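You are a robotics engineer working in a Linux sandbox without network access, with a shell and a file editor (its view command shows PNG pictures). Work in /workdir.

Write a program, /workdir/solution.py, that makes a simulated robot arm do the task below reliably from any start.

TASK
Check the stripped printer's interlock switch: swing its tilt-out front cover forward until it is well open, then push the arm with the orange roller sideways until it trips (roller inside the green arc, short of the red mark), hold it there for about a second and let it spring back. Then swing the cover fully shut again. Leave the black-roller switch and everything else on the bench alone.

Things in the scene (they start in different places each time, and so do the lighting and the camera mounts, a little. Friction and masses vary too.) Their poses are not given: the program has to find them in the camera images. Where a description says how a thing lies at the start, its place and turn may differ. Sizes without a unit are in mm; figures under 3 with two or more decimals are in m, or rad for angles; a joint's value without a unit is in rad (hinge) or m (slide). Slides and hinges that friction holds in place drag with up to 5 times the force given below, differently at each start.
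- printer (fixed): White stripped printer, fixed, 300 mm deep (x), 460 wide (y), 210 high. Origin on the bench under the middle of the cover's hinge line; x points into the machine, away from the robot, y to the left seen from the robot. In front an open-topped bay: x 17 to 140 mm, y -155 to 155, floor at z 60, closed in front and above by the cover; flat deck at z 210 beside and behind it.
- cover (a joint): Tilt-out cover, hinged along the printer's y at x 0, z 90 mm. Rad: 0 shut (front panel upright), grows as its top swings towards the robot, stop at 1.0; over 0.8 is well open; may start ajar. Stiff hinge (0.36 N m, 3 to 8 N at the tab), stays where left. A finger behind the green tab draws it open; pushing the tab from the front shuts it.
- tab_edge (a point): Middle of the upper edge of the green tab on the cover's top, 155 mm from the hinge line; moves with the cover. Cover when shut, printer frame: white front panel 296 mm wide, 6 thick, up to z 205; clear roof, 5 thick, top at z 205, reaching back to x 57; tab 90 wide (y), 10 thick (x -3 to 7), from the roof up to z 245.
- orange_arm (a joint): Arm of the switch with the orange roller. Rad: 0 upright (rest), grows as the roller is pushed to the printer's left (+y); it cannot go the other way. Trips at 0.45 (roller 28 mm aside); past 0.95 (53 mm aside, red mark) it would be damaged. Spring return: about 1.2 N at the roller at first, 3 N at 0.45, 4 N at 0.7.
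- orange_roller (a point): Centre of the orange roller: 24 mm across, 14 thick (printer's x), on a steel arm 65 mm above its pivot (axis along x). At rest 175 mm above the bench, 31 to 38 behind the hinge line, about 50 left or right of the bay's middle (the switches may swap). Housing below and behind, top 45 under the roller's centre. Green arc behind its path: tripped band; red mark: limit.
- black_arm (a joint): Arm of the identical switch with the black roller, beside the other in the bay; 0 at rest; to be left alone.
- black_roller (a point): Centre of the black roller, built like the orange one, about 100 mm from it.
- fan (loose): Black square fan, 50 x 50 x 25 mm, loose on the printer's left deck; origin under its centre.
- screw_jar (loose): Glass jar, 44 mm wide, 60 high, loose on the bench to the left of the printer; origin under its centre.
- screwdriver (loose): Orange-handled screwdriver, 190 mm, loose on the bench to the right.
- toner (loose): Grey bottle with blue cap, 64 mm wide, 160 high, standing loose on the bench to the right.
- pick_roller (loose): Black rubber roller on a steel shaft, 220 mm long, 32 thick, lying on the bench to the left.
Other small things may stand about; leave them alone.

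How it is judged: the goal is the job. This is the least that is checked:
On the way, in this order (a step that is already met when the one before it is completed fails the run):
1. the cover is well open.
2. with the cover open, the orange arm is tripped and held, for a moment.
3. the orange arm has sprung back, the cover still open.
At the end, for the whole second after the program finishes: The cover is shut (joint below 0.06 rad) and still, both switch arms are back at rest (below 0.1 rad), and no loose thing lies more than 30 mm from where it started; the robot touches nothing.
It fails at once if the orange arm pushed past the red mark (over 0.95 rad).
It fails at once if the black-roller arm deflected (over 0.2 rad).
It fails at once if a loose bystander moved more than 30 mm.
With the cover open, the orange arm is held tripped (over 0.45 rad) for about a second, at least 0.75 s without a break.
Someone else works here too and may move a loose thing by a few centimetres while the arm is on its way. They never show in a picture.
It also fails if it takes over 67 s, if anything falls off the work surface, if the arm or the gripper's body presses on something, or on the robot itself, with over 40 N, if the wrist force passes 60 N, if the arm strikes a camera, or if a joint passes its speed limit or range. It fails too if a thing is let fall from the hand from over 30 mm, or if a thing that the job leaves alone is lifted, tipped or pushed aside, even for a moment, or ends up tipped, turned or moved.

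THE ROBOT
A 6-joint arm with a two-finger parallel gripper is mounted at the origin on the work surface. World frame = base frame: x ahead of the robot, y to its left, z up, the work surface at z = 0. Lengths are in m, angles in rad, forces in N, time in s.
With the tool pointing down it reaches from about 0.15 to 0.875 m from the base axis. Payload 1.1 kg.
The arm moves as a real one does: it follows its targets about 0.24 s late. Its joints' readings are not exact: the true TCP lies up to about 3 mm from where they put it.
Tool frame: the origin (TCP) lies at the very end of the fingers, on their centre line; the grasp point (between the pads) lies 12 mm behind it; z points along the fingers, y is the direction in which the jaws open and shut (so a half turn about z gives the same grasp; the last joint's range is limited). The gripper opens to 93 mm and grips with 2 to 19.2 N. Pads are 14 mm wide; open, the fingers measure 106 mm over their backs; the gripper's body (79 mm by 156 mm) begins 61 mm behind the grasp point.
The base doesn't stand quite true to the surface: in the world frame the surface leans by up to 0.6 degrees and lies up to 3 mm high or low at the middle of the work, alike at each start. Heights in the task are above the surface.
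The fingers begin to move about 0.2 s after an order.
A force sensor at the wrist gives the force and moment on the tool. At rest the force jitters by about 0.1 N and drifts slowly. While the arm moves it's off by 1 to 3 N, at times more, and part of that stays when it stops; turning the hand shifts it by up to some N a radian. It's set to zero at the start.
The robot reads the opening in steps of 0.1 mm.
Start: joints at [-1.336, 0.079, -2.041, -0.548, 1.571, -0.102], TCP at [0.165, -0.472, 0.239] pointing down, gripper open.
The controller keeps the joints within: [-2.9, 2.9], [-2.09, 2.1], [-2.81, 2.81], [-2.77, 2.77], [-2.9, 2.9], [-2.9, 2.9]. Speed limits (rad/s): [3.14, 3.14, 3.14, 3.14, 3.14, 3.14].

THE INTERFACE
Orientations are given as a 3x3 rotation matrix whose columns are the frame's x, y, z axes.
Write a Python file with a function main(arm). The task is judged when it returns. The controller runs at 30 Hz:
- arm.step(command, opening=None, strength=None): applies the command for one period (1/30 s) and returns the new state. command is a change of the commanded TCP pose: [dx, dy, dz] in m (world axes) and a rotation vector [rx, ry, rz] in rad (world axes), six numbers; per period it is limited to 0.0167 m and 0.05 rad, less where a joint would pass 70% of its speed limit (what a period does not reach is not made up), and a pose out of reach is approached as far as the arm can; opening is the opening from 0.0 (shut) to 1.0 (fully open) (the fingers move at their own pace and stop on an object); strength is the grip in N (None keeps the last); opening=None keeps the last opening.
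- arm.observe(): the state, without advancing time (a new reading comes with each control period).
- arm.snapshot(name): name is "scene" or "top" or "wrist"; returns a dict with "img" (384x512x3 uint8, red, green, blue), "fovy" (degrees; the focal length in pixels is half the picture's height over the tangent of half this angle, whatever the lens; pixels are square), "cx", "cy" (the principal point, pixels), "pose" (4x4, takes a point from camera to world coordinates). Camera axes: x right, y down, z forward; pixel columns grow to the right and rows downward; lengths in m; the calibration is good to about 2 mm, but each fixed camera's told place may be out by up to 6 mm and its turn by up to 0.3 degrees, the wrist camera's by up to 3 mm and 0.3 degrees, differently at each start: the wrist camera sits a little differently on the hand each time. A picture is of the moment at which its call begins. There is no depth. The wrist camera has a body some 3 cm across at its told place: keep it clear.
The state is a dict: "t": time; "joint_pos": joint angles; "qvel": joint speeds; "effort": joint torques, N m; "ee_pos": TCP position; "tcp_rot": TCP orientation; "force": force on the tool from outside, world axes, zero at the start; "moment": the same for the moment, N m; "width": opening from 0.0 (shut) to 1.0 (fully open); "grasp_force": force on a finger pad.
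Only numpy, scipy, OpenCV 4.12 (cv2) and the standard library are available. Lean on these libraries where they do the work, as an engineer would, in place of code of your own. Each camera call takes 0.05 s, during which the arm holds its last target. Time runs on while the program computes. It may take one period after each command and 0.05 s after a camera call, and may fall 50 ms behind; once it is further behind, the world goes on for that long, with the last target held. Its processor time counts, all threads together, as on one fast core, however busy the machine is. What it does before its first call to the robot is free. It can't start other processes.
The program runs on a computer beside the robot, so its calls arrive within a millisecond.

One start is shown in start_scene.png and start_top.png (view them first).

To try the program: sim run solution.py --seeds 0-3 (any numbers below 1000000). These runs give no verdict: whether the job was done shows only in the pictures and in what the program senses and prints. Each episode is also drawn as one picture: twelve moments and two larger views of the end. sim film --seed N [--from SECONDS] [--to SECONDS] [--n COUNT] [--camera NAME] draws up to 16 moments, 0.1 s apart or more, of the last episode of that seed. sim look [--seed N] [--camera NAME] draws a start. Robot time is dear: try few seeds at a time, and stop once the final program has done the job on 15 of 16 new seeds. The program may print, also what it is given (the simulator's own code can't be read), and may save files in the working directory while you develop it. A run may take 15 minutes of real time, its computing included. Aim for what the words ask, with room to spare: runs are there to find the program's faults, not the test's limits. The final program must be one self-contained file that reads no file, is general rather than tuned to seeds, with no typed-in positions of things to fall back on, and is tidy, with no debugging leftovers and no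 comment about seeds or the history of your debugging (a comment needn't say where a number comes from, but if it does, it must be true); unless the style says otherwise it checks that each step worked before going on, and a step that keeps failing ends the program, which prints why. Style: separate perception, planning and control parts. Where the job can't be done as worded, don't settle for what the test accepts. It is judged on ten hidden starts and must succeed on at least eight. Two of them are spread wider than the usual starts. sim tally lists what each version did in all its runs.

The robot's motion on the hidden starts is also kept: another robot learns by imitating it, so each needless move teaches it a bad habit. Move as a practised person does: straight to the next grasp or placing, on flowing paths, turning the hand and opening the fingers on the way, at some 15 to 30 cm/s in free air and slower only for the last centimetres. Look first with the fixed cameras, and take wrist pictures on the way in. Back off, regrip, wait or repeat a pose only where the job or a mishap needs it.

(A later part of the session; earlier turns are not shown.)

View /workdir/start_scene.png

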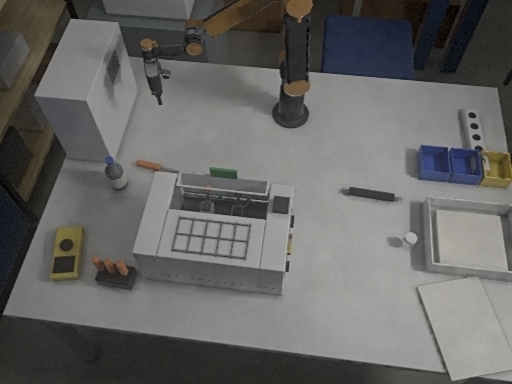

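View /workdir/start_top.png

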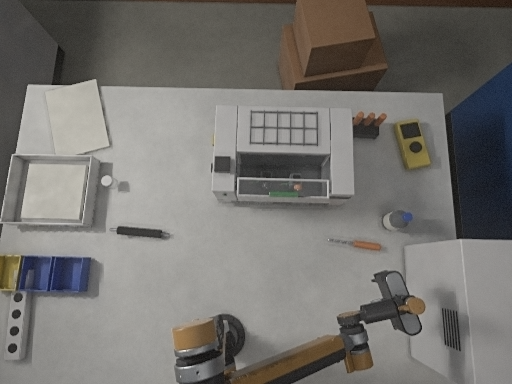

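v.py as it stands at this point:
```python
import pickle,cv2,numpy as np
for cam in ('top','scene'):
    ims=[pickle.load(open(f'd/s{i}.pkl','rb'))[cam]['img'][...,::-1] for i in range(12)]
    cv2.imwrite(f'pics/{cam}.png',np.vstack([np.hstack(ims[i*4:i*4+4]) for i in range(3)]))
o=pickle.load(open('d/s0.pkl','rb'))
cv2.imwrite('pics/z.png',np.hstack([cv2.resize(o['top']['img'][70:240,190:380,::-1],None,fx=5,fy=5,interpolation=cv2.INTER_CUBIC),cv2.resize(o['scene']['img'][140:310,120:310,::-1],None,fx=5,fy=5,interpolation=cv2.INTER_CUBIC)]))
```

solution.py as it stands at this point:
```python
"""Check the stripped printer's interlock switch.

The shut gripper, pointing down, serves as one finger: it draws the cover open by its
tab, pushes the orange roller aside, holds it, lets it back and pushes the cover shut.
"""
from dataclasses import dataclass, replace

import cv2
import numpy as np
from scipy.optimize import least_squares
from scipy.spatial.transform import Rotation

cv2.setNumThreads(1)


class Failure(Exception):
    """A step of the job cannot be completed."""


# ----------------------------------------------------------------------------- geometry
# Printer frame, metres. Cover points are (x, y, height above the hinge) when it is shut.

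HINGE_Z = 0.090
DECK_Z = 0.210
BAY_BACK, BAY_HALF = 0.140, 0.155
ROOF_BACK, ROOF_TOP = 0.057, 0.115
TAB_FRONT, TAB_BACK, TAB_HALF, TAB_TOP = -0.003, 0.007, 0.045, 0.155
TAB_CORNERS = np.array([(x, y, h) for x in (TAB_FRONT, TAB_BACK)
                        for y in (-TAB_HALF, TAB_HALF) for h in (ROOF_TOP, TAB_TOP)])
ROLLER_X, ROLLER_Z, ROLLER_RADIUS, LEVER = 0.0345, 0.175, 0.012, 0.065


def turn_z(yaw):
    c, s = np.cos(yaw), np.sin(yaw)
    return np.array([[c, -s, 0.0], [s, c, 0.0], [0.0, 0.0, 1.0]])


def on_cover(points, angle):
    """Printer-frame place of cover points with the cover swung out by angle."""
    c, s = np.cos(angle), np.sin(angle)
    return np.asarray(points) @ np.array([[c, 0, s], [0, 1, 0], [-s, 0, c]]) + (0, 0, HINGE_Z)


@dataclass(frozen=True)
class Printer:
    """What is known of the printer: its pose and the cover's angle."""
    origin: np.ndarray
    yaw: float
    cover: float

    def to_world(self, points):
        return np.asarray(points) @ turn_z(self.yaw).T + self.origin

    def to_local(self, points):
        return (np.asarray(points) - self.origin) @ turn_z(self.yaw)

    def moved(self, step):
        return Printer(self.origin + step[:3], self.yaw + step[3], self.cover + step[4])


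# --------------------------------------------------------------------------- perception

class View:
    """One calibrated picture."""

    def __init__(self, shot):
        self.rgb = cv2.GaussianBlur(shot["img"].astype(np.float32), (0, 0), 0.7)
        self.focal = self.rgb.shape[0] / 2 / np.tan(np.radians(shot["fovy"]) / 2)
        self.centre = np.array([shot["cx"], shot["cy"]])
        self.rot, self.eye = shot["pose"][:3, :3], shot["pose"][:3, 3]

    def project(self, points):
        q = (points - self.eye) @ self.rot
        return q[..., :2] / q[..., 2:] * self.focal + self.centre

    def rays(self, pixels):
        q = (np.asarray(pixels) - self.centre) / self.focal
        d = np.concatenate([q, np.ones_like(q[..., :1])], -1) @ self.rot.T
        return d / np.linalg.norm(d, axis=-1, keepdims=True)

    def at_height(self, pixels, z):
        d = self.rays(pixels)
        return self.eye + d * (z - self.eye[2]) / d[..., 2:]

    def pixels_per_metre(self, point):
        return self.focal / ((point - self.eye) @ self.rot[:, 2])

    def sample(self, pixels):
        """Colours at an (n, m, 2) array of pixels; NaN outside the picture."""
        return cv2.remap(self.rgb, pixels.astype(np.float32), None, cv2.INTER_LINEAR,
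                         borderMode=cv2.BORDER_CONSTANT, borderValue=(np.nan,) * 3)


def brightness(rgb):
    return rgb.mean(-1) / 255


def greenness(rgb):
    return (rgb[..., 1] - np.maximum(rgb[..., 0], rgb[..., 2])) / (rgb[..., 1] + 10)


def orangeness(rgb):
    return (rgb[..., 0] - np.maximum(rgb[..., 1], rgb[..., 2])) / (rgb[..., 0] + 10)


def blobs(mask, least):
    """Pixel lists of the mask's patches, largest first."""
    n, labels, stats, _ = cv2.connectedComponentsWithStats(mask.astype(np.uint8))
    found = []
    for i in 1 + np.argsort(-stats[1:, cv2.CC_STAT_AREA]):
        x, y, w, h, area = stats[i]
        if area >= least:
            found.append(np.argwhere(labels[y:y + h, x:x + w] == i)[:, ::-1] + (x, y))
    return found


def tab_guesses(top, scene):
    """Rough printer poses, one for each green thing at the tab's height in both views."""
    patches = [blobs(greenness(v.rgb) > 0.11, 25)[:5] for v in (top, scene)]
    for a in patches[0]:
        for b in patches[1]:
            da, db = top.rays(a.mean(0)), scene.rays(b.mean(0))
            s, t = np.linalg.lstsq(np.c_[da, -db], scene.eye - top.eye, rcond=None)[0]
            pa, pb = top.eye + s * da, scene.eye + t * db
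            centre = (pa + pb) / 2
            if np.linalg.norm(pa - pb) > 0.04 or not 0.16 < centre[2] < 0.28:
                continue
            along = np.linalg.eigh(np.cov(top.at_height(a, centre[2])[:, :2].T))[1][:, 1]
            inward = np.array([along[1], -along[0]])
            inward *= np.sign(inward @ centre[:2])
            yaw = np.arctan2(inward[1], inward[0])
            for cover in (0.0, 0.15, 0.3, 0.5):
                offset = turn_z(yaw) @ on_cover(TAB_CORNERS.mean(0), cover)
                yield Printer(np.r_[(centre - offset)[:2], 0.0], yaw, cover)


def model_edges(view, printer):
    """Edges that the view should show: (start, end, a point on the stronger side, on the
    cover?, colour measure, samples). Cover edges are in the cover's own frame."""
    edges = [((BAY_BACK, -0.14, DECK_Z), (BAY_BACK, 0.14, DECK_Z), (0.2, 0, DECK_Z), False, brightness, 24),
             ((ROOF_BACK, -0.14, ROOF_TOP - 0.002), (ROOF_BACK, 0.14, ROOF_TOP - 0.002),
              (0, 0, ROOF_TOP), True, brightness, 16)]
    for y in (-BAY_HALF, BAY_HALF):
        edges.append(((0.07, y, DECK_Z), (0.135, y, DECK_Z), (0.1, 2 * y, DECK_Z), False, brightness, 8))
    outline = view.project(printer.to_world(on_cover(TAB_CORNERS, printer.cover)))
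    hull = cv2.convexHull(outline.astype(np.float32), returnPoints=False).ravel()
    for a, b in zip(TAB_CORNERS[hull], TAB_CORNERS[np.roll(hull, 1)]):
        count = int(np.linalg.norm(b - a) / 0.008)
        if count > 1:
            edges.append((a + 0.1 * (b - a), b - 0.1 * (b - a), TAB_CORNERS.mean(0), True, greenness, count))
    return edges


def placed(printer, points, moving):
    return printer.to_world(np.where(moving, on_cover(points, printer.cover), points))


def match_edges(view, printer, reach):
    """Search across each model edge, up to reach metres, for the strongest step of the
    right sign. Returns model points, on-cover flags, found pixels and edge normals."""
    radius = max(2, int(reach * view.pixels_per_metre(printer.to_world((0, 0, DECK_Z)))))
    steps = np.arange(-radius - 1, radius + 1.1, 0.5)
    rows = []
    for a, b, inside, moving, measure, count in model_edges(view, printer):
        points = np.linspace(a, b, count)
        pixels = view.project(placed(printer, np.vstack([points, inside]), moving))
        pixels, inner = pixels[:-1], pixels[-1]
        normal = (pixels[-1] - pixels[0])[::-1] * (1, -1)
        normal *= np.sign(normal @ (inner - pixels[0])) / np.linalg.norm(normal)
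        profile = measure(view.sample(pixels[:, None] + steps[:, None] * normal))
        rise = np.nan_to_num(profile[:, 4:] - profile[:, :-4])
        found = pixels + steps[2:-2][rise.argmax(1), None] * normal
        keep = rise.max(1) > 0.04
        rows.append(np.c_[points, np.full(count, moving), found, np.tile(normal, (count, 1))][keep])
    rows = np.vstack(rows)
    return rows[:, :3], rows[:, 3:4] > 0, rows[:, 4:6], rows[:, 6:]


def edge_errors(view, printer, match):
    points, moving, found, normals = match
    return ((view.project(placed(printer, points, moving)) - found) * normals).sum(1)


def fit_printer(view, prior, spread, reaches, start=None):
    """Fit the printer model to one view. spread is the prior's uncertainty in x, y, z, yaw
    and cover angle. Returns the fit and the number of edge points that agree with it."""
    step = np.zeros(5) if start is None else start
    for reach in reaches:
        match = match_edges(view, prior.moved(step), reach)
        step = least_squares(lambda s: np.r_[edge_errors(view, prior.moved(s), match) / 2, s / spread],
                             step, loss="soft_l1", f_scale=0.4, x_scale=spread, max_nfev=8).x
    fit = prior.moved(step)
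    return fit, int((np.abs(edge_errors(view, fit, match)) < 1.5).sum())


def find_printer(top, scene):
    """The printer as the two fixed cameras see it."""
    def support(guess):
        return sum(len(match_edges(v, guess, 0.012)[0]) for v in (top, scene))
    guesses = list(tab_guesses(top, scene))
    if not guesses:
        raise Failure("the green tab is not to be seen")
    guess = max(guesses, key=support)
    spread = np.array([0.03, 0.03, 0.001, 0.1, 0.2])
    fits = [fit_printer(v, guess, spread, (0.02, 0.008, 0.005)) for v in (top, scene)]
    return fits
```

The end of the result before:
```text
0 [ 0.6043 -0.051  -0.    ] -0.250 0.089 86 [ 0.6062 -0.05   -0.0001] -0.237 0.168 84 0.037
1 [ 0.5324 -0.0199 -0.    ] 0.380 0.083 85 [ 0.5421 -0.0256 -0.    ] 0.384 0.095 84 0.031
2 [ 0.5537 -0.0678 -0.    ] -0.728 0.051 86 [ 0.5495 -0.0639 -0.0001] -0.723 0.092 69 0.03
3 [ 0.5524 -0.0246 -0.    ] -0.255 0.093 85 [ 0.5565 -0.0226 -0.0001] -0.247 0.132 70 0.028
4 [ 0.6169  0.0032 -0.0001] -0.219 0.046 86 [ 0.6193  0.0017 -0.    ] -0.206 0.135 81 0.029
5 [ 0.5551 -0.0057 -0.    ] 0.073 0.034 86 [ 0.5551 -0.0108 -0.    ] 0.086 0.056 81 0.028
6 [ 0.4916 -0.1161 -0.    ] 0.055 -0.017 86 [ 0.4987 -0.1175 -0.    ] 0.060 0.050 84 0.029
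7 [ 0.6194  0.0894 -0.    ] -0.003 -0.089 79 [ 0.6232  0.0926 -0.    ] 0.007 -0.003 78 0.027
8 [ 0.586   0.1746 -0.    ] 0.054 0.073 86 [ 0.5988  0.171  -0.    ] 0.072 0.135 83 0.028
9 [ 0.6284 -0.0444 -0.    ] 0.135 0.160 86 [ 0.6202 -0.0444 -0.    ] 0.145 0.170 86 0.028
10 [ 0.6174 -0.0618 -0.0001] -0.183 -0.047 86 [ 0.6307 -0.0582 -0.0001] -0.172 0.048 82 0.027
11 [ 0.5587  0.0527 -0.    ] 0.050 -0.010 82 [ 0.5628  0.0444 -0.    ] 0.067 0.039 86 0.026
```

```bash
cd /workdir; python3 - <<'E'
s=open('solution.py').read()
s=s.replace("""    return fits
""","""    if min(n for _, n in fits) < 45:
        raise Failure("the printer's outline does not fit the fixed cameras' pictures")
    (a, _), (b, _) = fits
    return Printer((a.origin + b.origin) / 2, (a.yaw + b.yaw) / 2, max(0.0, (a.cover + b.cover) / 2))
""")
open('base.py','w').write(s)
E
cat > plan.py <<'E'

# ----------------------------------------------------------------------------- planning

PERIOD = 1 / 30
ACCELERATION = 0.8

def timed_path(waypoints):
    """Points one period apart through (point, speed on the way to it, corner radius)
    waypoints, from rest to rest, with rounded corners and limited acceleration."""
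    points = np.array([w[0] for w in waypoints], float)
    legs = np.diff(points, axis=0)
    lengths = np.linalg.norm(legs, axis=1)
    dense, limit = [points[:1]], [[0.0]]
    for i, (point, speed, radius) in enumerate(waypoints[1:], 1):
        last = i == len(legs)
        cut = 0.0 if last else min(radius, np.linalg.norm(point - dense[-1][-1]), 0.5*lengths[i])
        entry = point - cut * legs[i - 1] / lengths[i - 1]
        count = int(np.linalg.norm(entry - dense[-1][-1]) / 0.001) + 2
        dense.append(np.linspace(dense[-1][-1], entry, count)[1:])
        limit.append(np.full(count - 1, speed))
        if cut > 0:
            leave = point + cut * legs[i] / lengths[i]
            u = np.linspace(0, 1, int(cut / 0.0005) + 3)[1:, None]
            dense.append((1 - u) ** 2 * entry + 2 * u * (1 - u) * point + u ** 2 * leave)
            limit.append(np.linspace(speed, waypoints[i + 1][1], len(u)))
    dense, limit = np.vstack(dense), np.concatenate(limit)
    keep = np.r_[True, np.linalg.norm(np.diff(dense, axis=0), axis=1) > 1e-6]
    dense, limit = dense[keep], limit[keep]
    s = np.r_[0, np.cumsum(np.linalg.norm(np.diff(dense, axis=0), axis=1))]
    bend = np.linalg.norm(np.gradient(np.gradient(dense, s, axis=0), s, axis=0), axis=1)
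    v2 = np.minimum(limit ** 2, ACCELERATION / (bend + 1e-6))
    v2[-1] = 0.0
    gain = 2 * ACCELERATION * s
    v2 = np.minimum.accumulate(v2 - gain) + gain
    v2 = np.minimum.accumulate((v2 + gain)[::-1])[::-1] - gain
    v = np.sqrt(np.maximum(v2, 0))
    t = np.r_[0, np.cumsum(2 * np.diff(s) / (v[1:] + v[:-1]))]
    ticks = np.linspace(0, t[-1], int(np.ceil(t[-1] / PERIOD)) + 1)[1:]
    return np.column_stack([np.interp(ticks, t, dense[:, k]) for k in range(3)])
E
cat base.py plan.py - > probe.py <<'E'
import pickle
def main(arm):
    shots=[];log=[]
    sh={c:arm.snapshot(c) for c in('top','scene')}
    P=find_printer(View(sh['top']),View(sh['scene']))
    print(P)
    s=arm.observe(); pos=s['ee_pos'].copy(); R0=Rotation.from_matrix(s['tcp_rot'])
    R1=Rotation.from_matrix(turn_z(P.yaw)@np.diag([1,-1,-1.]))
    rv=(R1*R0.inv()).as_rotvec()
    def go(w,turn=False,every=12):
        nonlocal pos
        path=timed_path([(pos,0,0)]+[(P.to_world(p),v,r) for p,v,r in w])
        u=np.clip(np.arange(len(path)+1)/(.65*len(path)),0,1);u=np.diff(u*u*(3-2*u))*turn
        for i,p in enumerate(list(path)+[path[-1]]*15):
            s=arm.step(np.r_[p-pos,rv*(u[i] if i<len(u) else 0)],opening=0.);pos=p
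            log.append((p,s))
            if i%every==every-1 or i==len(path)+14: shots.append((s,arm.snapshot('wrist')))
    hook=lambda a,gap=0:on_cover((TAB_BACK+gap,0,.139),a)+(.007,0,0)
    b=hook(P.cover,.016)
    loc=P.to_local(pos)
    go([(b+(0,0,.085),.28,.08),(b,.15,0)] if 0 else [((loc+b)/2*(1,1,0)+(0,0,.33),.28,.15),(b+(0,0,.09),.28,.06),(b,.12,0)],True,8)
    go([(hook(a),.08,.01) for a in np.linspace(P.cover,.92,9)],every=100)
    e=hook(.92)
    go([(e+(.012,0,.06),.15,.03),((.0,-.02,.26),.15,.02),((.035,-.03,.24),.15,0)],every=8)
    sh2={c:arm.snapshot(c) for c in('top','scene')}
    pickle.dump(dict(sh=sh,sh2=sh2,shots=shots,log=log,P=(P.origin,P.yaw,P.cover)),open('d/p%03d.pkl'%(P.origin[0]*1000),'wb'))
E
sim run probe.py --seeds 1-2; ls pics d
```

```text
seed 1: ran (10.45 s)
  peaks (forces smoothed over 0.04 s; joint_speed as a share of its limit): {'wrist_N': 9.63, 'joint_speed': 0.19}
  printed:
    Printer(origin=array([ 5.37246177e-01, -2.29832317e-02, -2.79839006e-05]), yaw=np.float64(0.38360709480936955), cover=np.float64(0.08799960579886727))
seed 2: ran (10.3 s)
  peaks (forces smoothed over 0.04 s; joint_speed as a share of its limit): {'wrist_N': 10.02, 'joint_speed': 0.18}
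  printed:
    Printer(origin=array([ 5.51728042e-01, -6.59366272e-02, -7.76243215e-05]), yaw=np.float64(-0.725487685044804), cover=np.float64(0.0711815931547913))
seed 1 drawn, picture: /workdir/pics/film_22_1.png
seed 2 drawn, picture: /workdir/pics/film_22_2.png
2 run
d:
p537.pkl
p551.pkl
s0.pkl
s1.pkl
s10.pkl
s11.pkl
s2.pkl
s3.pkl
s4.pkl
s5.pkl
s6.pkl
s7.pkl
s8.pkl
s9.pkl

pics:
film_22_1.png
film_22_2.png
look_1.png
look_2.png
scene.png
top.png
z.png
```

```bash
cd /workdir; cat > v2.py <<'E'
import pickle,cv2,numpy as np,sys
np.set_printoptions(precision=1,suppress=True,linewidth=200)
o=pickle.load(open(sys.argv[1],'rb'))
ims=[s['img'][...,::-1].copy() for _,s in o['shots']]
for im,(st,_) in zip(ims,o['shots']): cv2.putText(im,'%.2f'%st['t'],(5,20),0,.6,(0,255,255))
ims=ims[-16:]
while len(ims)%4: ims.append(ims[0]*0)
cv2.imwrite('pics/z.png',np.vstack([np.hstack(ims[i:i+4]) for i in range(0,len(ims),4)]))
from base import *
P=Printer(*o['P'])
for p,s in o['log'][::3]: print('%.2f'%s['t'],P.to_local(p)*1e3,P.to_local(s['ee_pos'])*1e3,s['force']@turn_z(P.yaw),round(s['width'],2))
E
python3 v2.py d/p537.pkl
```

View /workdir/pics/z.png

View /workdir/pics/film_22_1.png

```text
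0.13 [-512.3 -276.1  238.1] [-512.9 -276.4  237.9] [-0.   0.  -0.1] 1.0
0.23 [-507.  -273.3  239.9] [-512.9 -276.4  238. ] [ 0.1 -0.3 -0.1] 1.0
0.33 [-494.7 -267.   244.2] [-511.6 -276.2  239.2] [-0.6 -0.5  0.3] 0.96
0.48 [-475.8 -257.1  250.7] [-501.6 -271.1  242.6] [0.5 0.5 0.3] 0.55
0.58 [-452.4 -244.9  258.9] [-491.6 -266.1  246.1] [0.4 1.2 0.3] 0.23
0.68 [-428.9 -232.7  267. ] [-476.1 -258.3  251.3] [-0.2  0.4 -1.2] 0.03
0.83 [-405.4 -220.4  275.2] [-447.8 -244.2  261.7] [-0.9  0.3  0.2] 0.0
0.93 [-381.8 -208.2  283.4] [-429.9 -234.8  267.7] [-0.9  0.3 -0.6] 0.0
1.08 [-358.2 -195.9  291.4] [-398.8 -218.9  278.5] [-0.7  0.9  0.6] 0.0
1.18 [-334.5 -183.5  298.6] [-380.  -209.   285.2] [-1.3  0.2 -0.6] 0.0
1.28 [-310.5 -171.   305. ] [-361.  -198.4  290.4] [0.6 0.5 0.3] 0.0
1.43 [-286.4 -158.4  310.5] [-329.3 -181.7  299.4] [ 3.5  0.7 -1.5] 0.0
1.53 [-262.1 -145.8  315.2] [-310.8 -171.8  304.4] [-0.3  0.9  0.3] 0.0
1.63 [-237.7 -133.1  319. ] [-290.6 -161.3  309. ] [-0.3  1.5 -1.1] 0.0
1.78 [-213.2 -120.3  322. ] [-259.  -144.8  315.3] [-0.3  1.3  0.6] 0.0
1.88 [-188.7 -107.5  324.1] [-240.1 -134.6  319.2] [-0.3  1.5  1.7] 0.0
2.03 [-164.1  -94.7  325.3] [-207.6 -117.8  323.5] [0.7 1.1 0.1] 0.0
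2.13 [-139.5  -81.9  325.7] [-188.  -107.4  325.1] [-0.5  2.4 -0.3] 0.0
2.23 [-114.8  -69.1  325.2] [-168.2  -97.   326.3] [ 2.3  0.1 -0.7] 0.0
2.38 [-90.2 -56.2 324.4] [-135.6  -79.9  326.6] [1.1 0.8 0.7] 0.0
2.48 [-65.6 -43.4 323.5] [-116.6  -69.7  326.4] [ 0.9  0.3 -0.6] 0.0
2.58 [-41.  -30.6 322.6] [-95.9 -59.1 326.1] [ 0.9  1.3 -0.1] 0.0
2.73 [-17.2 -18.2 321.6] [-63.9 -42.3 325. ] [-0.1  0.1  0.8] 0.0
2.83 [ -0.   -9.2 316.1] [-44.8 -32.2 324.4] [0.4 0.2 0.6] 0.0
2.98 [ 10.9  -3.6 305.3] [-16.9 -17.7 320.4] [ 0.   0.9 -0.1] 0.0
3.08 [ 16.4  -0.7 290.3] [ -3.7 -10.8 314.7] [ 0.2  0.5 -0.5] 0.0
3.18 [ 17.7  -0.  277. ] [  6.1  -6.5 306.3] [ 0.4  0.5 -0.1] 0.0
3.33 [ 17.7  -0.  265.1] [ 14.1  -2.9 288.9] [-0.1  0.8 -1. ] 0.0
3.43 [ 17.7  -0.  253.2] [ 16.1  -1.8 278.9] [0.6 0.3 0.6] 0.0
3.53 [ 17.7  -0.  241.3] [ 17.1  -1.4 268.6] [-1.2  1.2 -0.1] 0.0
3.68 [ 17.7  -0.  232.3] [ 17.4  -1.  252.4] [-0.   0.6 -1.1] 0.0
3.78 [ 17.7  -0.  230.5] [ 17.6  -0.9 243.8] [0.9 0.8 0.1] 0.0
3.93 [ 17.7  -0.  230.5] [ 17.5  -0.7 235.2] [-0.2  0.8 -0.8] 0.0
4.03 [ 17.7  -0.  230.5] [ 17.6  -0.7 233.1] [ 0.3  0.7 -0.2] 0.0
4.13 [ 17.7  -0.  230.5] [ 17.7  -0.7 232.2] [ 0.4  0.6 -0.1] 0.0
4.28 [ 17.7  -0.  230.5] [ 17.7  -0.7 231.6] [ 0.3  0.6 -0.2] 0.0
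4.43 [ 17.    0.  230.4] [ 17.6  -0.7 231.4] [0.3 0.5 0.1] 0.0
4.53 [ 11.2   0.  229.9] [ 17.5  -0.6 231.2] [0.4 0.5 0.1] 0.0
4.63 [  3.3  -0.  229.2] [ 15.8   0.1 229.6] [ 1.4  0.3 -0.1] 0.0
4.73 [ -4.6   0.  228.5] [ 11.1   0.3 229. ] [0.8 0.4 0.5] 0.0
4.83 [-12.4  -0.  227.6] [  4.7  -0.1 229.2] [0.5 0.6 0.2] 0.0
4.93 [-20.2   0.  226.3] [ -2.1  -0.3 229.3] [ 8.9 -1.4 -4.8] 0.0
5.03 [-27.9  -0.  224.5] [ -8.9  -0.3 228.8] [ 7.9 -0.7 -3.1] 0.0
5.13 [-35.5   0.  222.3] [-16.3  -0.3 227.9] [ 8.9 -0.5 -2.7] 0.0
5.23 [-43.    0.  219.7] [-23.7  -0.3 226.6] [ 9.   0.6 -2.6] 0.0
5.33 [-50.3  -0.  216.6] [-31.1  -0.3 224.8] [ 7.8  0.1 -1.7] 0.0
5.43 [-57.4  -0.  213.2] [-38.3  -0.3 222.6] [ 8.4  0.2 -1.6] 0.0
5.53 [-64.3  -0.  209.3] [-45.4  -0.3 220.1] [8.4 0.7 0.5] 0.0
5.63 [-70.9  -0.  205.1] [-52.4  -0.4 217.1] [8.3 1.8 1.3] 0.0
5.73 [-77.3   0.  200.5] [-59.1  -0.4 213.7] [7.  2.8 2.5] 0.0
5.83 [-83.5   0.  195.5] [-65.7  -0.4 209.9] [6.2 2.7 4.3] 0.0
5.93 [-89.3  -0.  190.2] [-72.   -0.5 205.7] [4.9 3.6 5.7] 0.0
6.03 [-94.9   0.  184.5] [-78.2  -0.5 201. ] [3.  3.8 8.4] 0.0
6.13 [-98.9  -0.  180.2] [-84.2  -0.6 195.9] [2.7 4.8 8.4] 0.0
6.23 [-99.3  -0.  179.8] [-89.8  -0.7 190.6] [1.3 5.2 8.7] 0.0
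6.33 [-99.3  -0.  179.8] [-93.7  -0.6 186.8] [1.6 4.3 7.1] 0.0
6.43 [-99.3  -0.  179.8] [-95.4  -0.6 185. ] [3.3 4.1 6.8] 0.0
6.53 [-99.3  -0.  179.8] [-96.2  -0.6 184.3] [3.5 3.7 6. ] 0.0
6.63 [-99.3  -0.  179.8] [-96.5  -0.6 183.9] [3.9 3.5 5.9] 0.0
6.78 [-99.   -0.  181.5] [-96.7  -0.6 183.7] [3.8 3.4 5.8] 0.0
6.88 [-97.2   0.  190.6] [-96.8  -0.5 183.8] [4.9 2.9 4.9] 0.0
6.98 [-94.3   0.  205.1] [-97.9  -0.3 185. ] [3.  0.4 0.1] 0.0
7.13 [-90.6  -0.2 219.6] [-97.5  -1.  195.2] [0.2 1.4 0.6] 0.0
7.23 [-83.1  -1.4 232.5] [-95.1  -1.3 205.1] [-0.1  0.  -1.1] 0.0
7.38 [-71.7  -3.7 241.7] [-87.8  -2.4 222.7] [-0.6  0.5  0.3] 0.0
7.48 [-57.9  -6.7 246.6] [-81.3  -3.5 232.4] [0.1 0.4 0.5] 0.0
7.58 [-43.7 -10.  249.9] [-72.5  -5.2 240.6] [-0.4  0.7  0.2] 0.0
7.73 [-29.4 -13.3 253.2] [-55.3  -9.  248.3] [-0.2  0.1  1.2] 0.0
7.83 [-15.2 -16.5 256.3] [-44.9 -11.3 251.3] [-0.5  1.5  0.9] 0.0
7.93 [ -0.7 -20.1 256.5] [-33.  -14.  254.6] [-0.2  0.   0.7] 0.0
8.08 [ 13.1 -23.8 252.3] [-14.3 -18.4 257.6] [-0.   0.8  0.4] 0.0
8.18 [ 25.7 -27.3 245.3] [ -3.2 -21.2 257.4] [ 0.2  0.5 -0.1] 0.0
8.33 [ 33.5 -29.6 240.9] [ 14.1 -25.8 251.8] [-0.1  0.4  0.2] 0.0
8.43 [ 35. -30. 240.] [ 23.  -28.1 247. ] [0.7 0.6 0. ] 0.0
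8.53 [ 35. -30. 240.] [ 28.9 -29.5 243.8] [ 0.1  0.7 -0.1] 0.0
8.68 [ 35. -30. 240.] [ 32.9 -30.3 241.7] [ 0.3  0.5 -0.2] 0.0
8.78 [ 35. -30. 240.] [ 33.9 -30.6 241.4] [ 0.4  0.6 -0.1] 0.0
8.88 [ 35. -30. 240.] [ 34.4 -30.6 241.2] [0.1 0.5 0.1] 0.0
```

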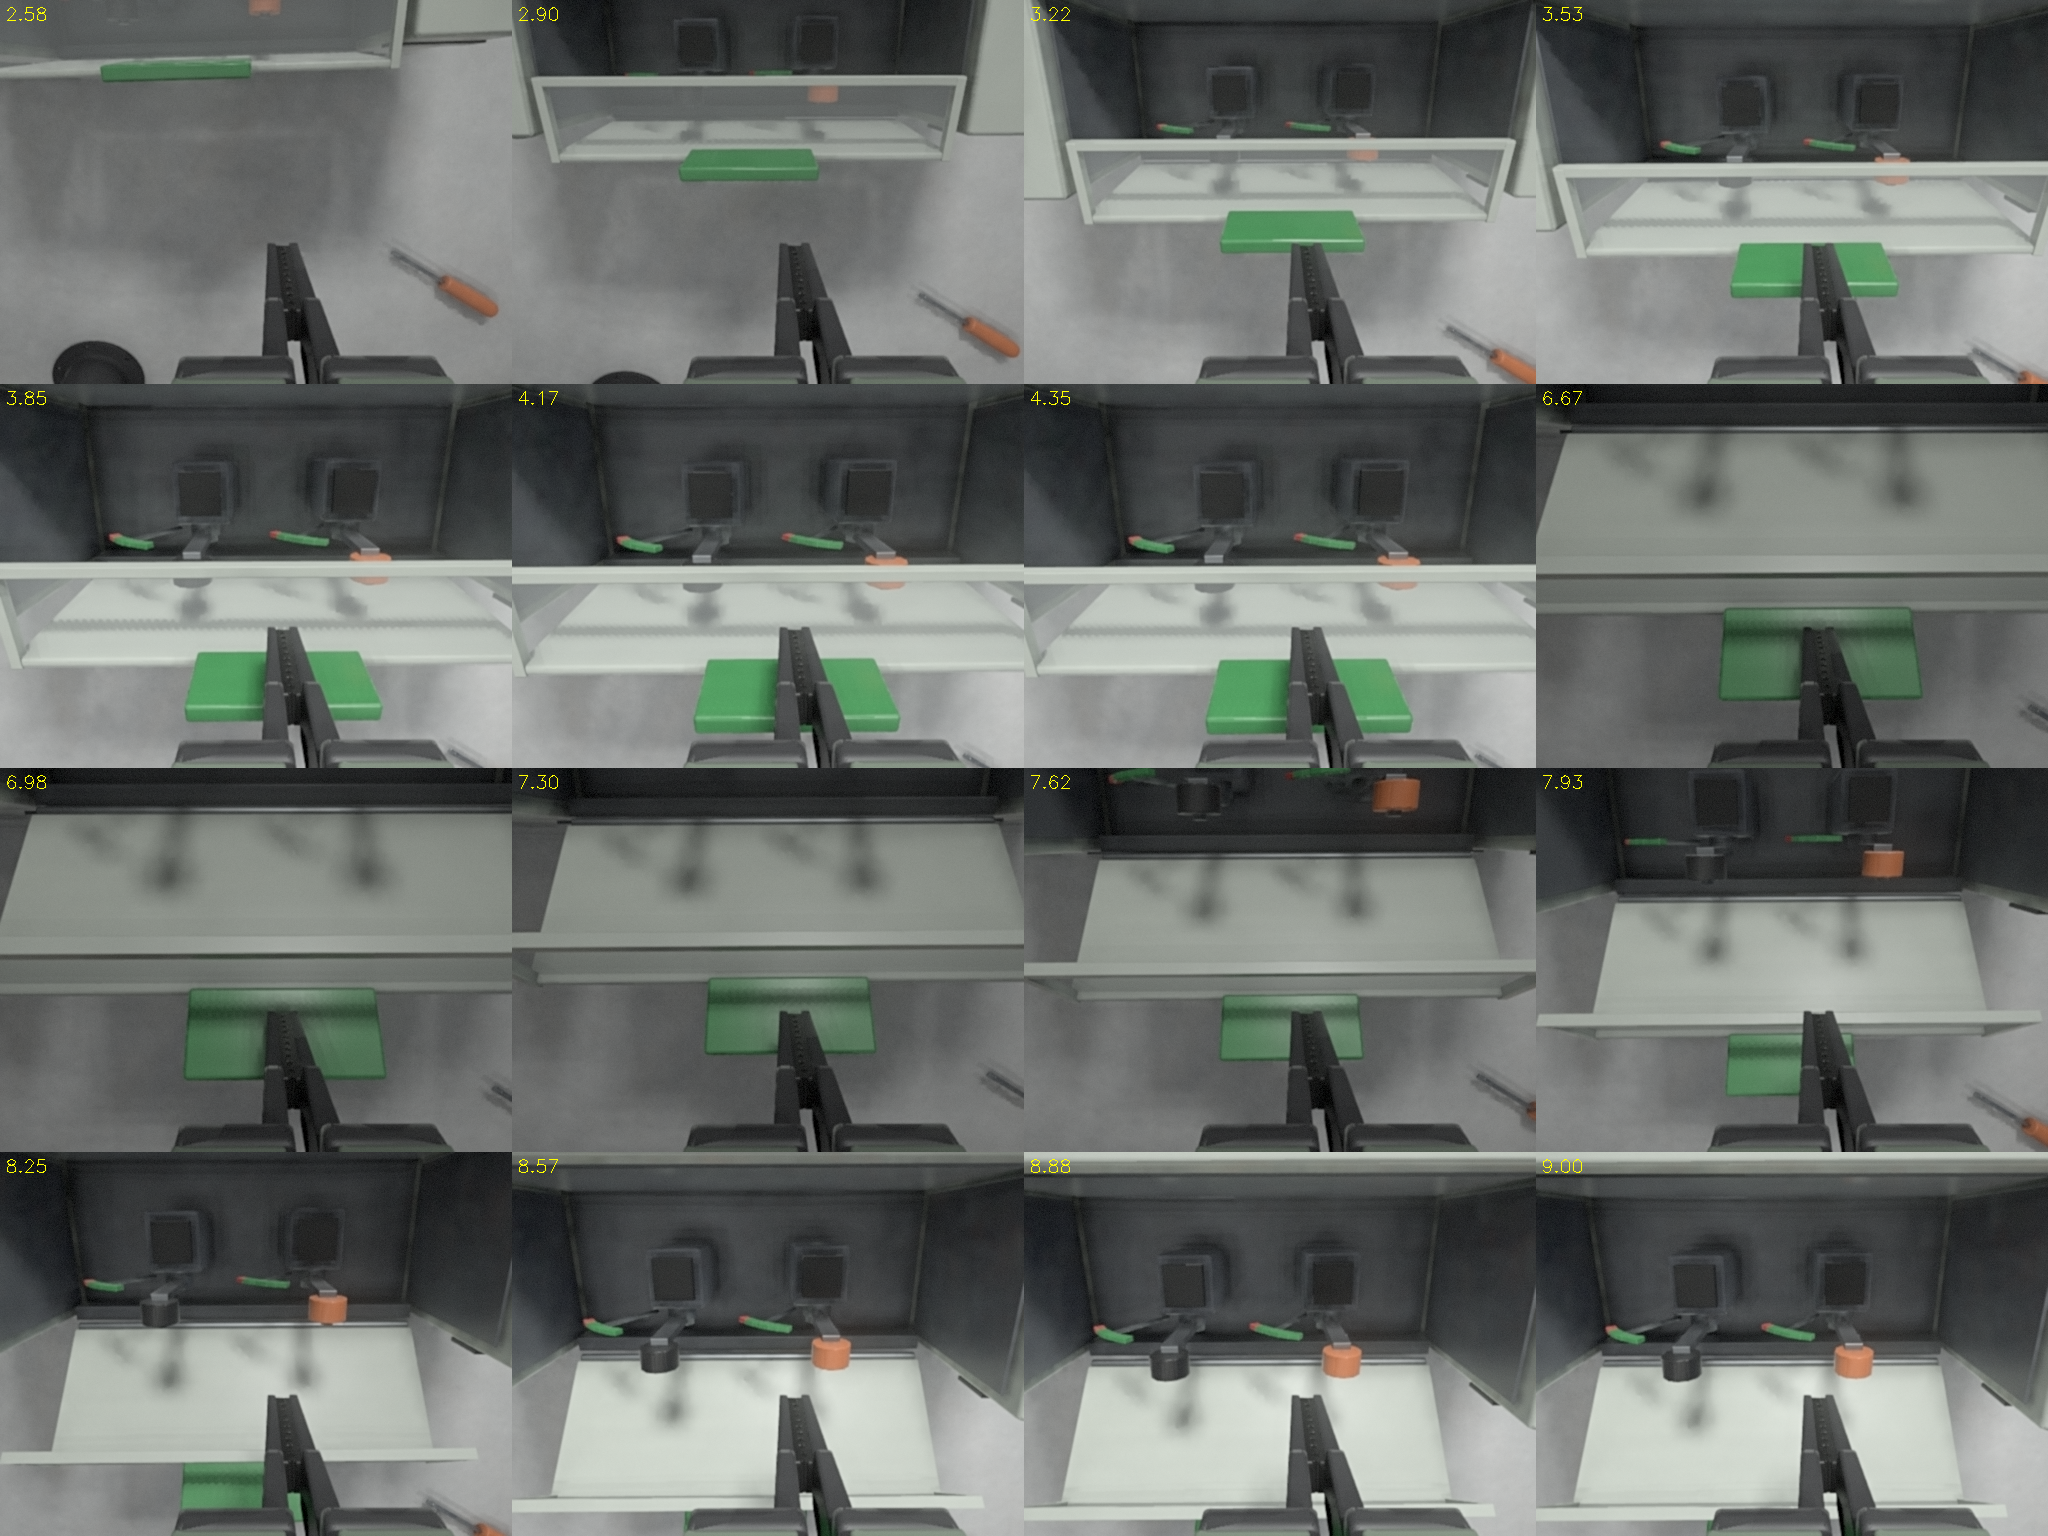

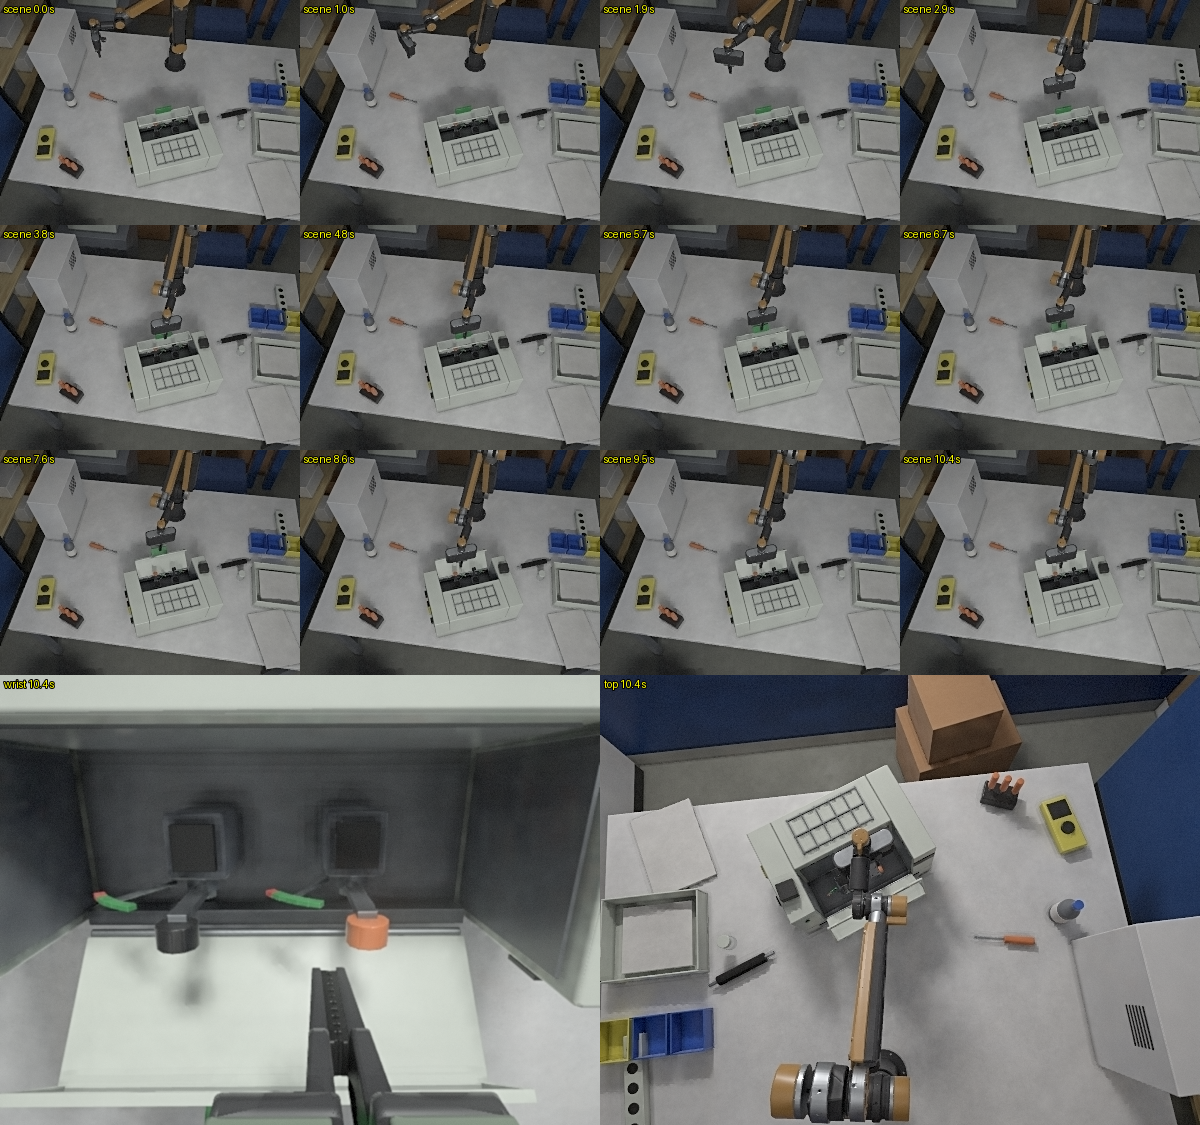

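```bash
cd /workdir; cat > t3.py <<'E'
import pickle,cv2,numpy as np,sys,time
from base import *
np.set_printoptions(precision=1,suppress=True,linewidth=200)
out=[]
for f in('d/p537.pkl','d/p551.pkl'):
    o=pickle.load(open(f,'rb'));P=Printer(*o['P']);print(f,P.cover)
    for st,sh in o['shots'][6:]:
        v=View(sh);Q=P if st['t']<5 else replace(P,cover=.9)
        t=time.time()
        try: F,n=fit_printer(v,Q,np.array([.005,.005,.003,.015,.04]),(.014,.006,.003))
        except Exception as e: print('err',e);continue
        t=time.time()-t
        b=blobs(orangeness(v.rgb)>.17,100);rs=[]
        for x in b:
            m=cv2.moments(cv2.convexHull(x.astype(np.int32)));c=np.array([m['m10'],m['m01']])/m['m00']
            r=P.to_local(v.at_height(c,.175))
            if abs(r[0]-.035)<.03: rs.append((r*1e3,len(x)))
        print('%.2f'%st['t'],P.to_local(st['ee_pos'])*1e3,'org',P.to_local(F.origin)*1e3,'%.3f %.3f'%(F.yaw-P.yaw,F.cover),n,'tab',P.to_local(F.to_world(on_cover((.002,0,.155),F.cover)))*1e3,'%.3f'%t,rs)
        im=cv2.resize(sh['img'][...,::-1],None,fx=2,fy=2)
        m=match_edges(v,F,.003)
        for a,b in zip(v.project(placed(F,m[0],m[1])),m[2]): cv2.circle(im,tuple((a*2+.5).round().astype(int)),2,(0,0,255),-1);cv2.circle(im,tuple((b*2+.5).round().astype(int)),1,(255,0,0),-1)
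        for x in(-.007,.007):
          for y in(-.0065,.0065): cv2.circle(im,tuple((v.project(st['ee_pos']+st['tcp_rot']@(x,y,0))*2+.5).round().astype(int)),2,(0,255,255),-1)
        if f=='d/p551.pkl': out.append((st['t'],im))
pick=lambda t:min(out,key=lambda a:abs(a[0]-t))[1]
cv2.imwrite('pics/z.png',np.vstack([np.hstack([pick(2.6),pick(3.)]),np.hstack([pick(7.1),pick(9)])]))
E
python3 t3.py
```

View /workdir/pics/z.png

```text
d/p537.pkl 0.08799960579886727
2.27 [-161.1  -93.3  326.5] org [-2.5 -0.7 -0.3] 0.000 0.103 3 tab [-16.4  -0.7 244.1] 0.011 []
2.58 [-95.9 -59.1 326.1] org [-11.6   0.1  -0.5] 0.009 0.047 29 tab [-16.8   0.1 244.4] 0.010 [(array([ 29.8, -56.2, 175. ]), 262)]
2.90 [-31.8 -25.5 323.5] org [-1.6 -0.6  1.7] 0.003 0.110 34 tab [-16.6  -0.6 246. ] 0.010 [(array([ 29.3, -58.1, 175. ]), 230)]
3.22 [  8.8  -5.5 303. ] org [-4.5 -0.6  1.2] 0.007 0.090 23 tab [-16.4  -0.7 245.8] 0.013 []
3.53 [ 17.1  -1.4 268.6] org [-9.1 -2.9 -5. ] -0.037 0.085 20 tab [-20.3  -2.5 239.6] 0.011 []
3.85 [ 17.5  -0.8 239.1] org [-10.   -1.7   6.4] 0.004 0.025 30 tab [-11.8  -1.7 251.4] 0.011 [(array([ 37.2, -57.1, 175. ]), 267)]
4.17 [ 17.7  -0.7 232.1] org [-11.   -2.6   6.5] 0.004 0.015 33 tab [-11.4  -2.6 251.5] 0.011 [(array([ 37. , -57.4, 175. ]), 324)]
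4.35 [ 17.7  -0.7 231.5] org [-11.7  -2.7   6.8] 0.005 0.009 32 tab [-11.1  -2.7 251.8] 0.010 [(array([ 37. , -57.3, 175. ]), 313)]
6.67 [-96.6  -0.6 183.9] org [ 5.3 -0.4 14.2] 0.004 1.000 32 tab [-124.    -0.9  189.6] 0.010 []
6.98 [-97.9  -0.3 185. ] org [ 5.3 -0.3 13.9] 0.005 1.004 29 tab [-124.3   -0.9  188.8] 0.011 []
7.30 [-92.6  -1.6 212.8] org [ 5.6 -0.4 14.8] 0.004 1.005 38 tab [-124.2   -0.9  189.5] 0.009 []
7.62 [-68.9  -6.  242.7] org [ 4.7 -0.4 13.9] 0.005 0.996 36 tab [-124.3   -1.1  189.9] 0.010 [(array([ 32.2, -58. , 175. ]), 1576)]
7.93 [-33.  -14.  254.6] org [ 3.6 -0.2 12.9] 0.006 1.003 21 tab [-126.    -1.   187.9] 0.011 [(array([ 30.7, -57.7, 175. ]), 1182)]
8.25 [  4.6 -23.2 255.6] org [ 1.2  0.8 -2.4] 0.002 0.960 16 tab [-124.6    0.6  178.2] 0.011 [(array([ 30.5, -57.4, 175. ]), 1068)]
8.57 [ 30.1 -29.7 243. ] org [-7.1  0.8  2.1] 0.004 0.921 31 tab [-129.3    0.3  187.4] 0.010 [(array([ 30.1, -57.2, 175. ]), 1088)]
8.88 [ 34.4 -30.6 241.2] org [-3.8  7.2 -1.6] 0.039 1.003 15 tab [-133.3    2.1  173.4] 0.011 [(array([ 30.1, -57.2, 175. ]), 1089)]
9.00 [ 34.7 -30.6 241. ] org [-4.5  6.8 -1.6] 0.042 0.974 16 tab [-131.5    1.4  177.1] 0.011 [(array([ 30.1, -57.3, 175. ]), 1083)]
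d/p551.pkl 0.0711815931547913
2.27 [   8.3 -164.5  326.8] org [-26.2  -3.5   0.3] 0.012 -0.132 41 tab [ -3.7  -3.2 243.6] 0.010 []
2.58 [ 13.4 -90.9 325.3] org [-6.5 -0.1 -0.4] 0.013 0.039 44 tab [-10.5  -0.1 244.6] 0.009 []
2.90 [ 18.1 -27.5 316.8] org [  0.8  -3.  -13.4] 0.000 0.129 45 tab [-17.2  -3.  230.6] 0.011 []
3.22 [ 20.9  -3.3 285. ] org [-8.6 -4.9 -8.6] -0.011 0.054 34 tab [-14.9  -4.9 236.3] 0.010 []
3.53 [ 21.   -0.6 252.3] org [-9.7 -3.8 -0.5] 0.005 0.020 36 tab [-10.7  -3.9 244.5] 0.011 [(array([ 43. , -52.5, 175.1]), 151)]
3.85 [ 20.7  -0.4 233.1] org [-5.7 -3.6 -1. ] 0.004 0.054 31 tab [-12.1  -3.7 243.9] 0.010 [(array([ 42.1, -52.5, 175.1]), 269)]
4.17 [ 20.7  -0.3 231.4] org [-5.5 -3.6 -0.9] 0.004 0.056 32 tab [-12.2  -3.6 244. ] 0.009 [(array([ 42.2, -52.8, 175.1]), 292)]
6.52 [-95.   -0.7 184.2] org [ 2.8 -3.8  2.1] -0.000 0.947 32 tab [-121.9   -3.8  184.3] 0.009 []
6.83 [-96.6  -0.9 185.1] org [ 3.1 -4.1  2.9] -0.003 0.954 33 tab [-122.2   -3.7  184.2] 0.009 []
7.15 [-92.2   0.1 212.8] org [ 2.3 -3.5  0.7] 0.005 0.944 38 tab [-122.    -4.1  183.2] 0.009 []
7.47 [-68.   -4.2 242.4] org [ 2.4 -3.7  0. ] 0.004 0.949 41 tab [-122.4   -4.2  182. ] 0.010 [(array([ 37.5, -53.5, 175.1]), 1592)]
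7.78 [-31.3 -12.9 253.1] org [ 1.5 -3.5 -0.2] 0.005 0.951 36 tab [-123.5   -4.2  181.5] 0.009 [(array([ 36. , -53.2, 175.1]), 1206)]
8.10 [  6.2 -22.1 253.6] org [-12.4   0.2 -18. ] 0.005 0.954 28 tab [-137.7   -0.5  163.3] 0.011 [(array([ 35.5, -53.2, 175.1]), 1074)]
8.42 [ 31.4 -29.3 242.2] org [ -5.6 -11.3   3.8] -0.039 0.771 20 tab [-112.2   -7.1  206.3] 0.012 [(array([ 34.6, -53.1, 175.1]), 1100)]
8.73 [ 35.1 -30.1 241. ] org [-0.7 -3.9  1.8] 0.005 0.934 24 tab [-124.2   -4.6  185.6] 0.010 [(array([ 34.4, -53. , 175.1]), 1101)]
8.85 [ 35.3 -30.2 240.9] org [-0.7 -3.6  1.7] 0.006 0.932 23 tab [-123.9   -4.2  185.8] 0.010 [(array([ 34.4, -52.9, 175.1]), 1105)]
```

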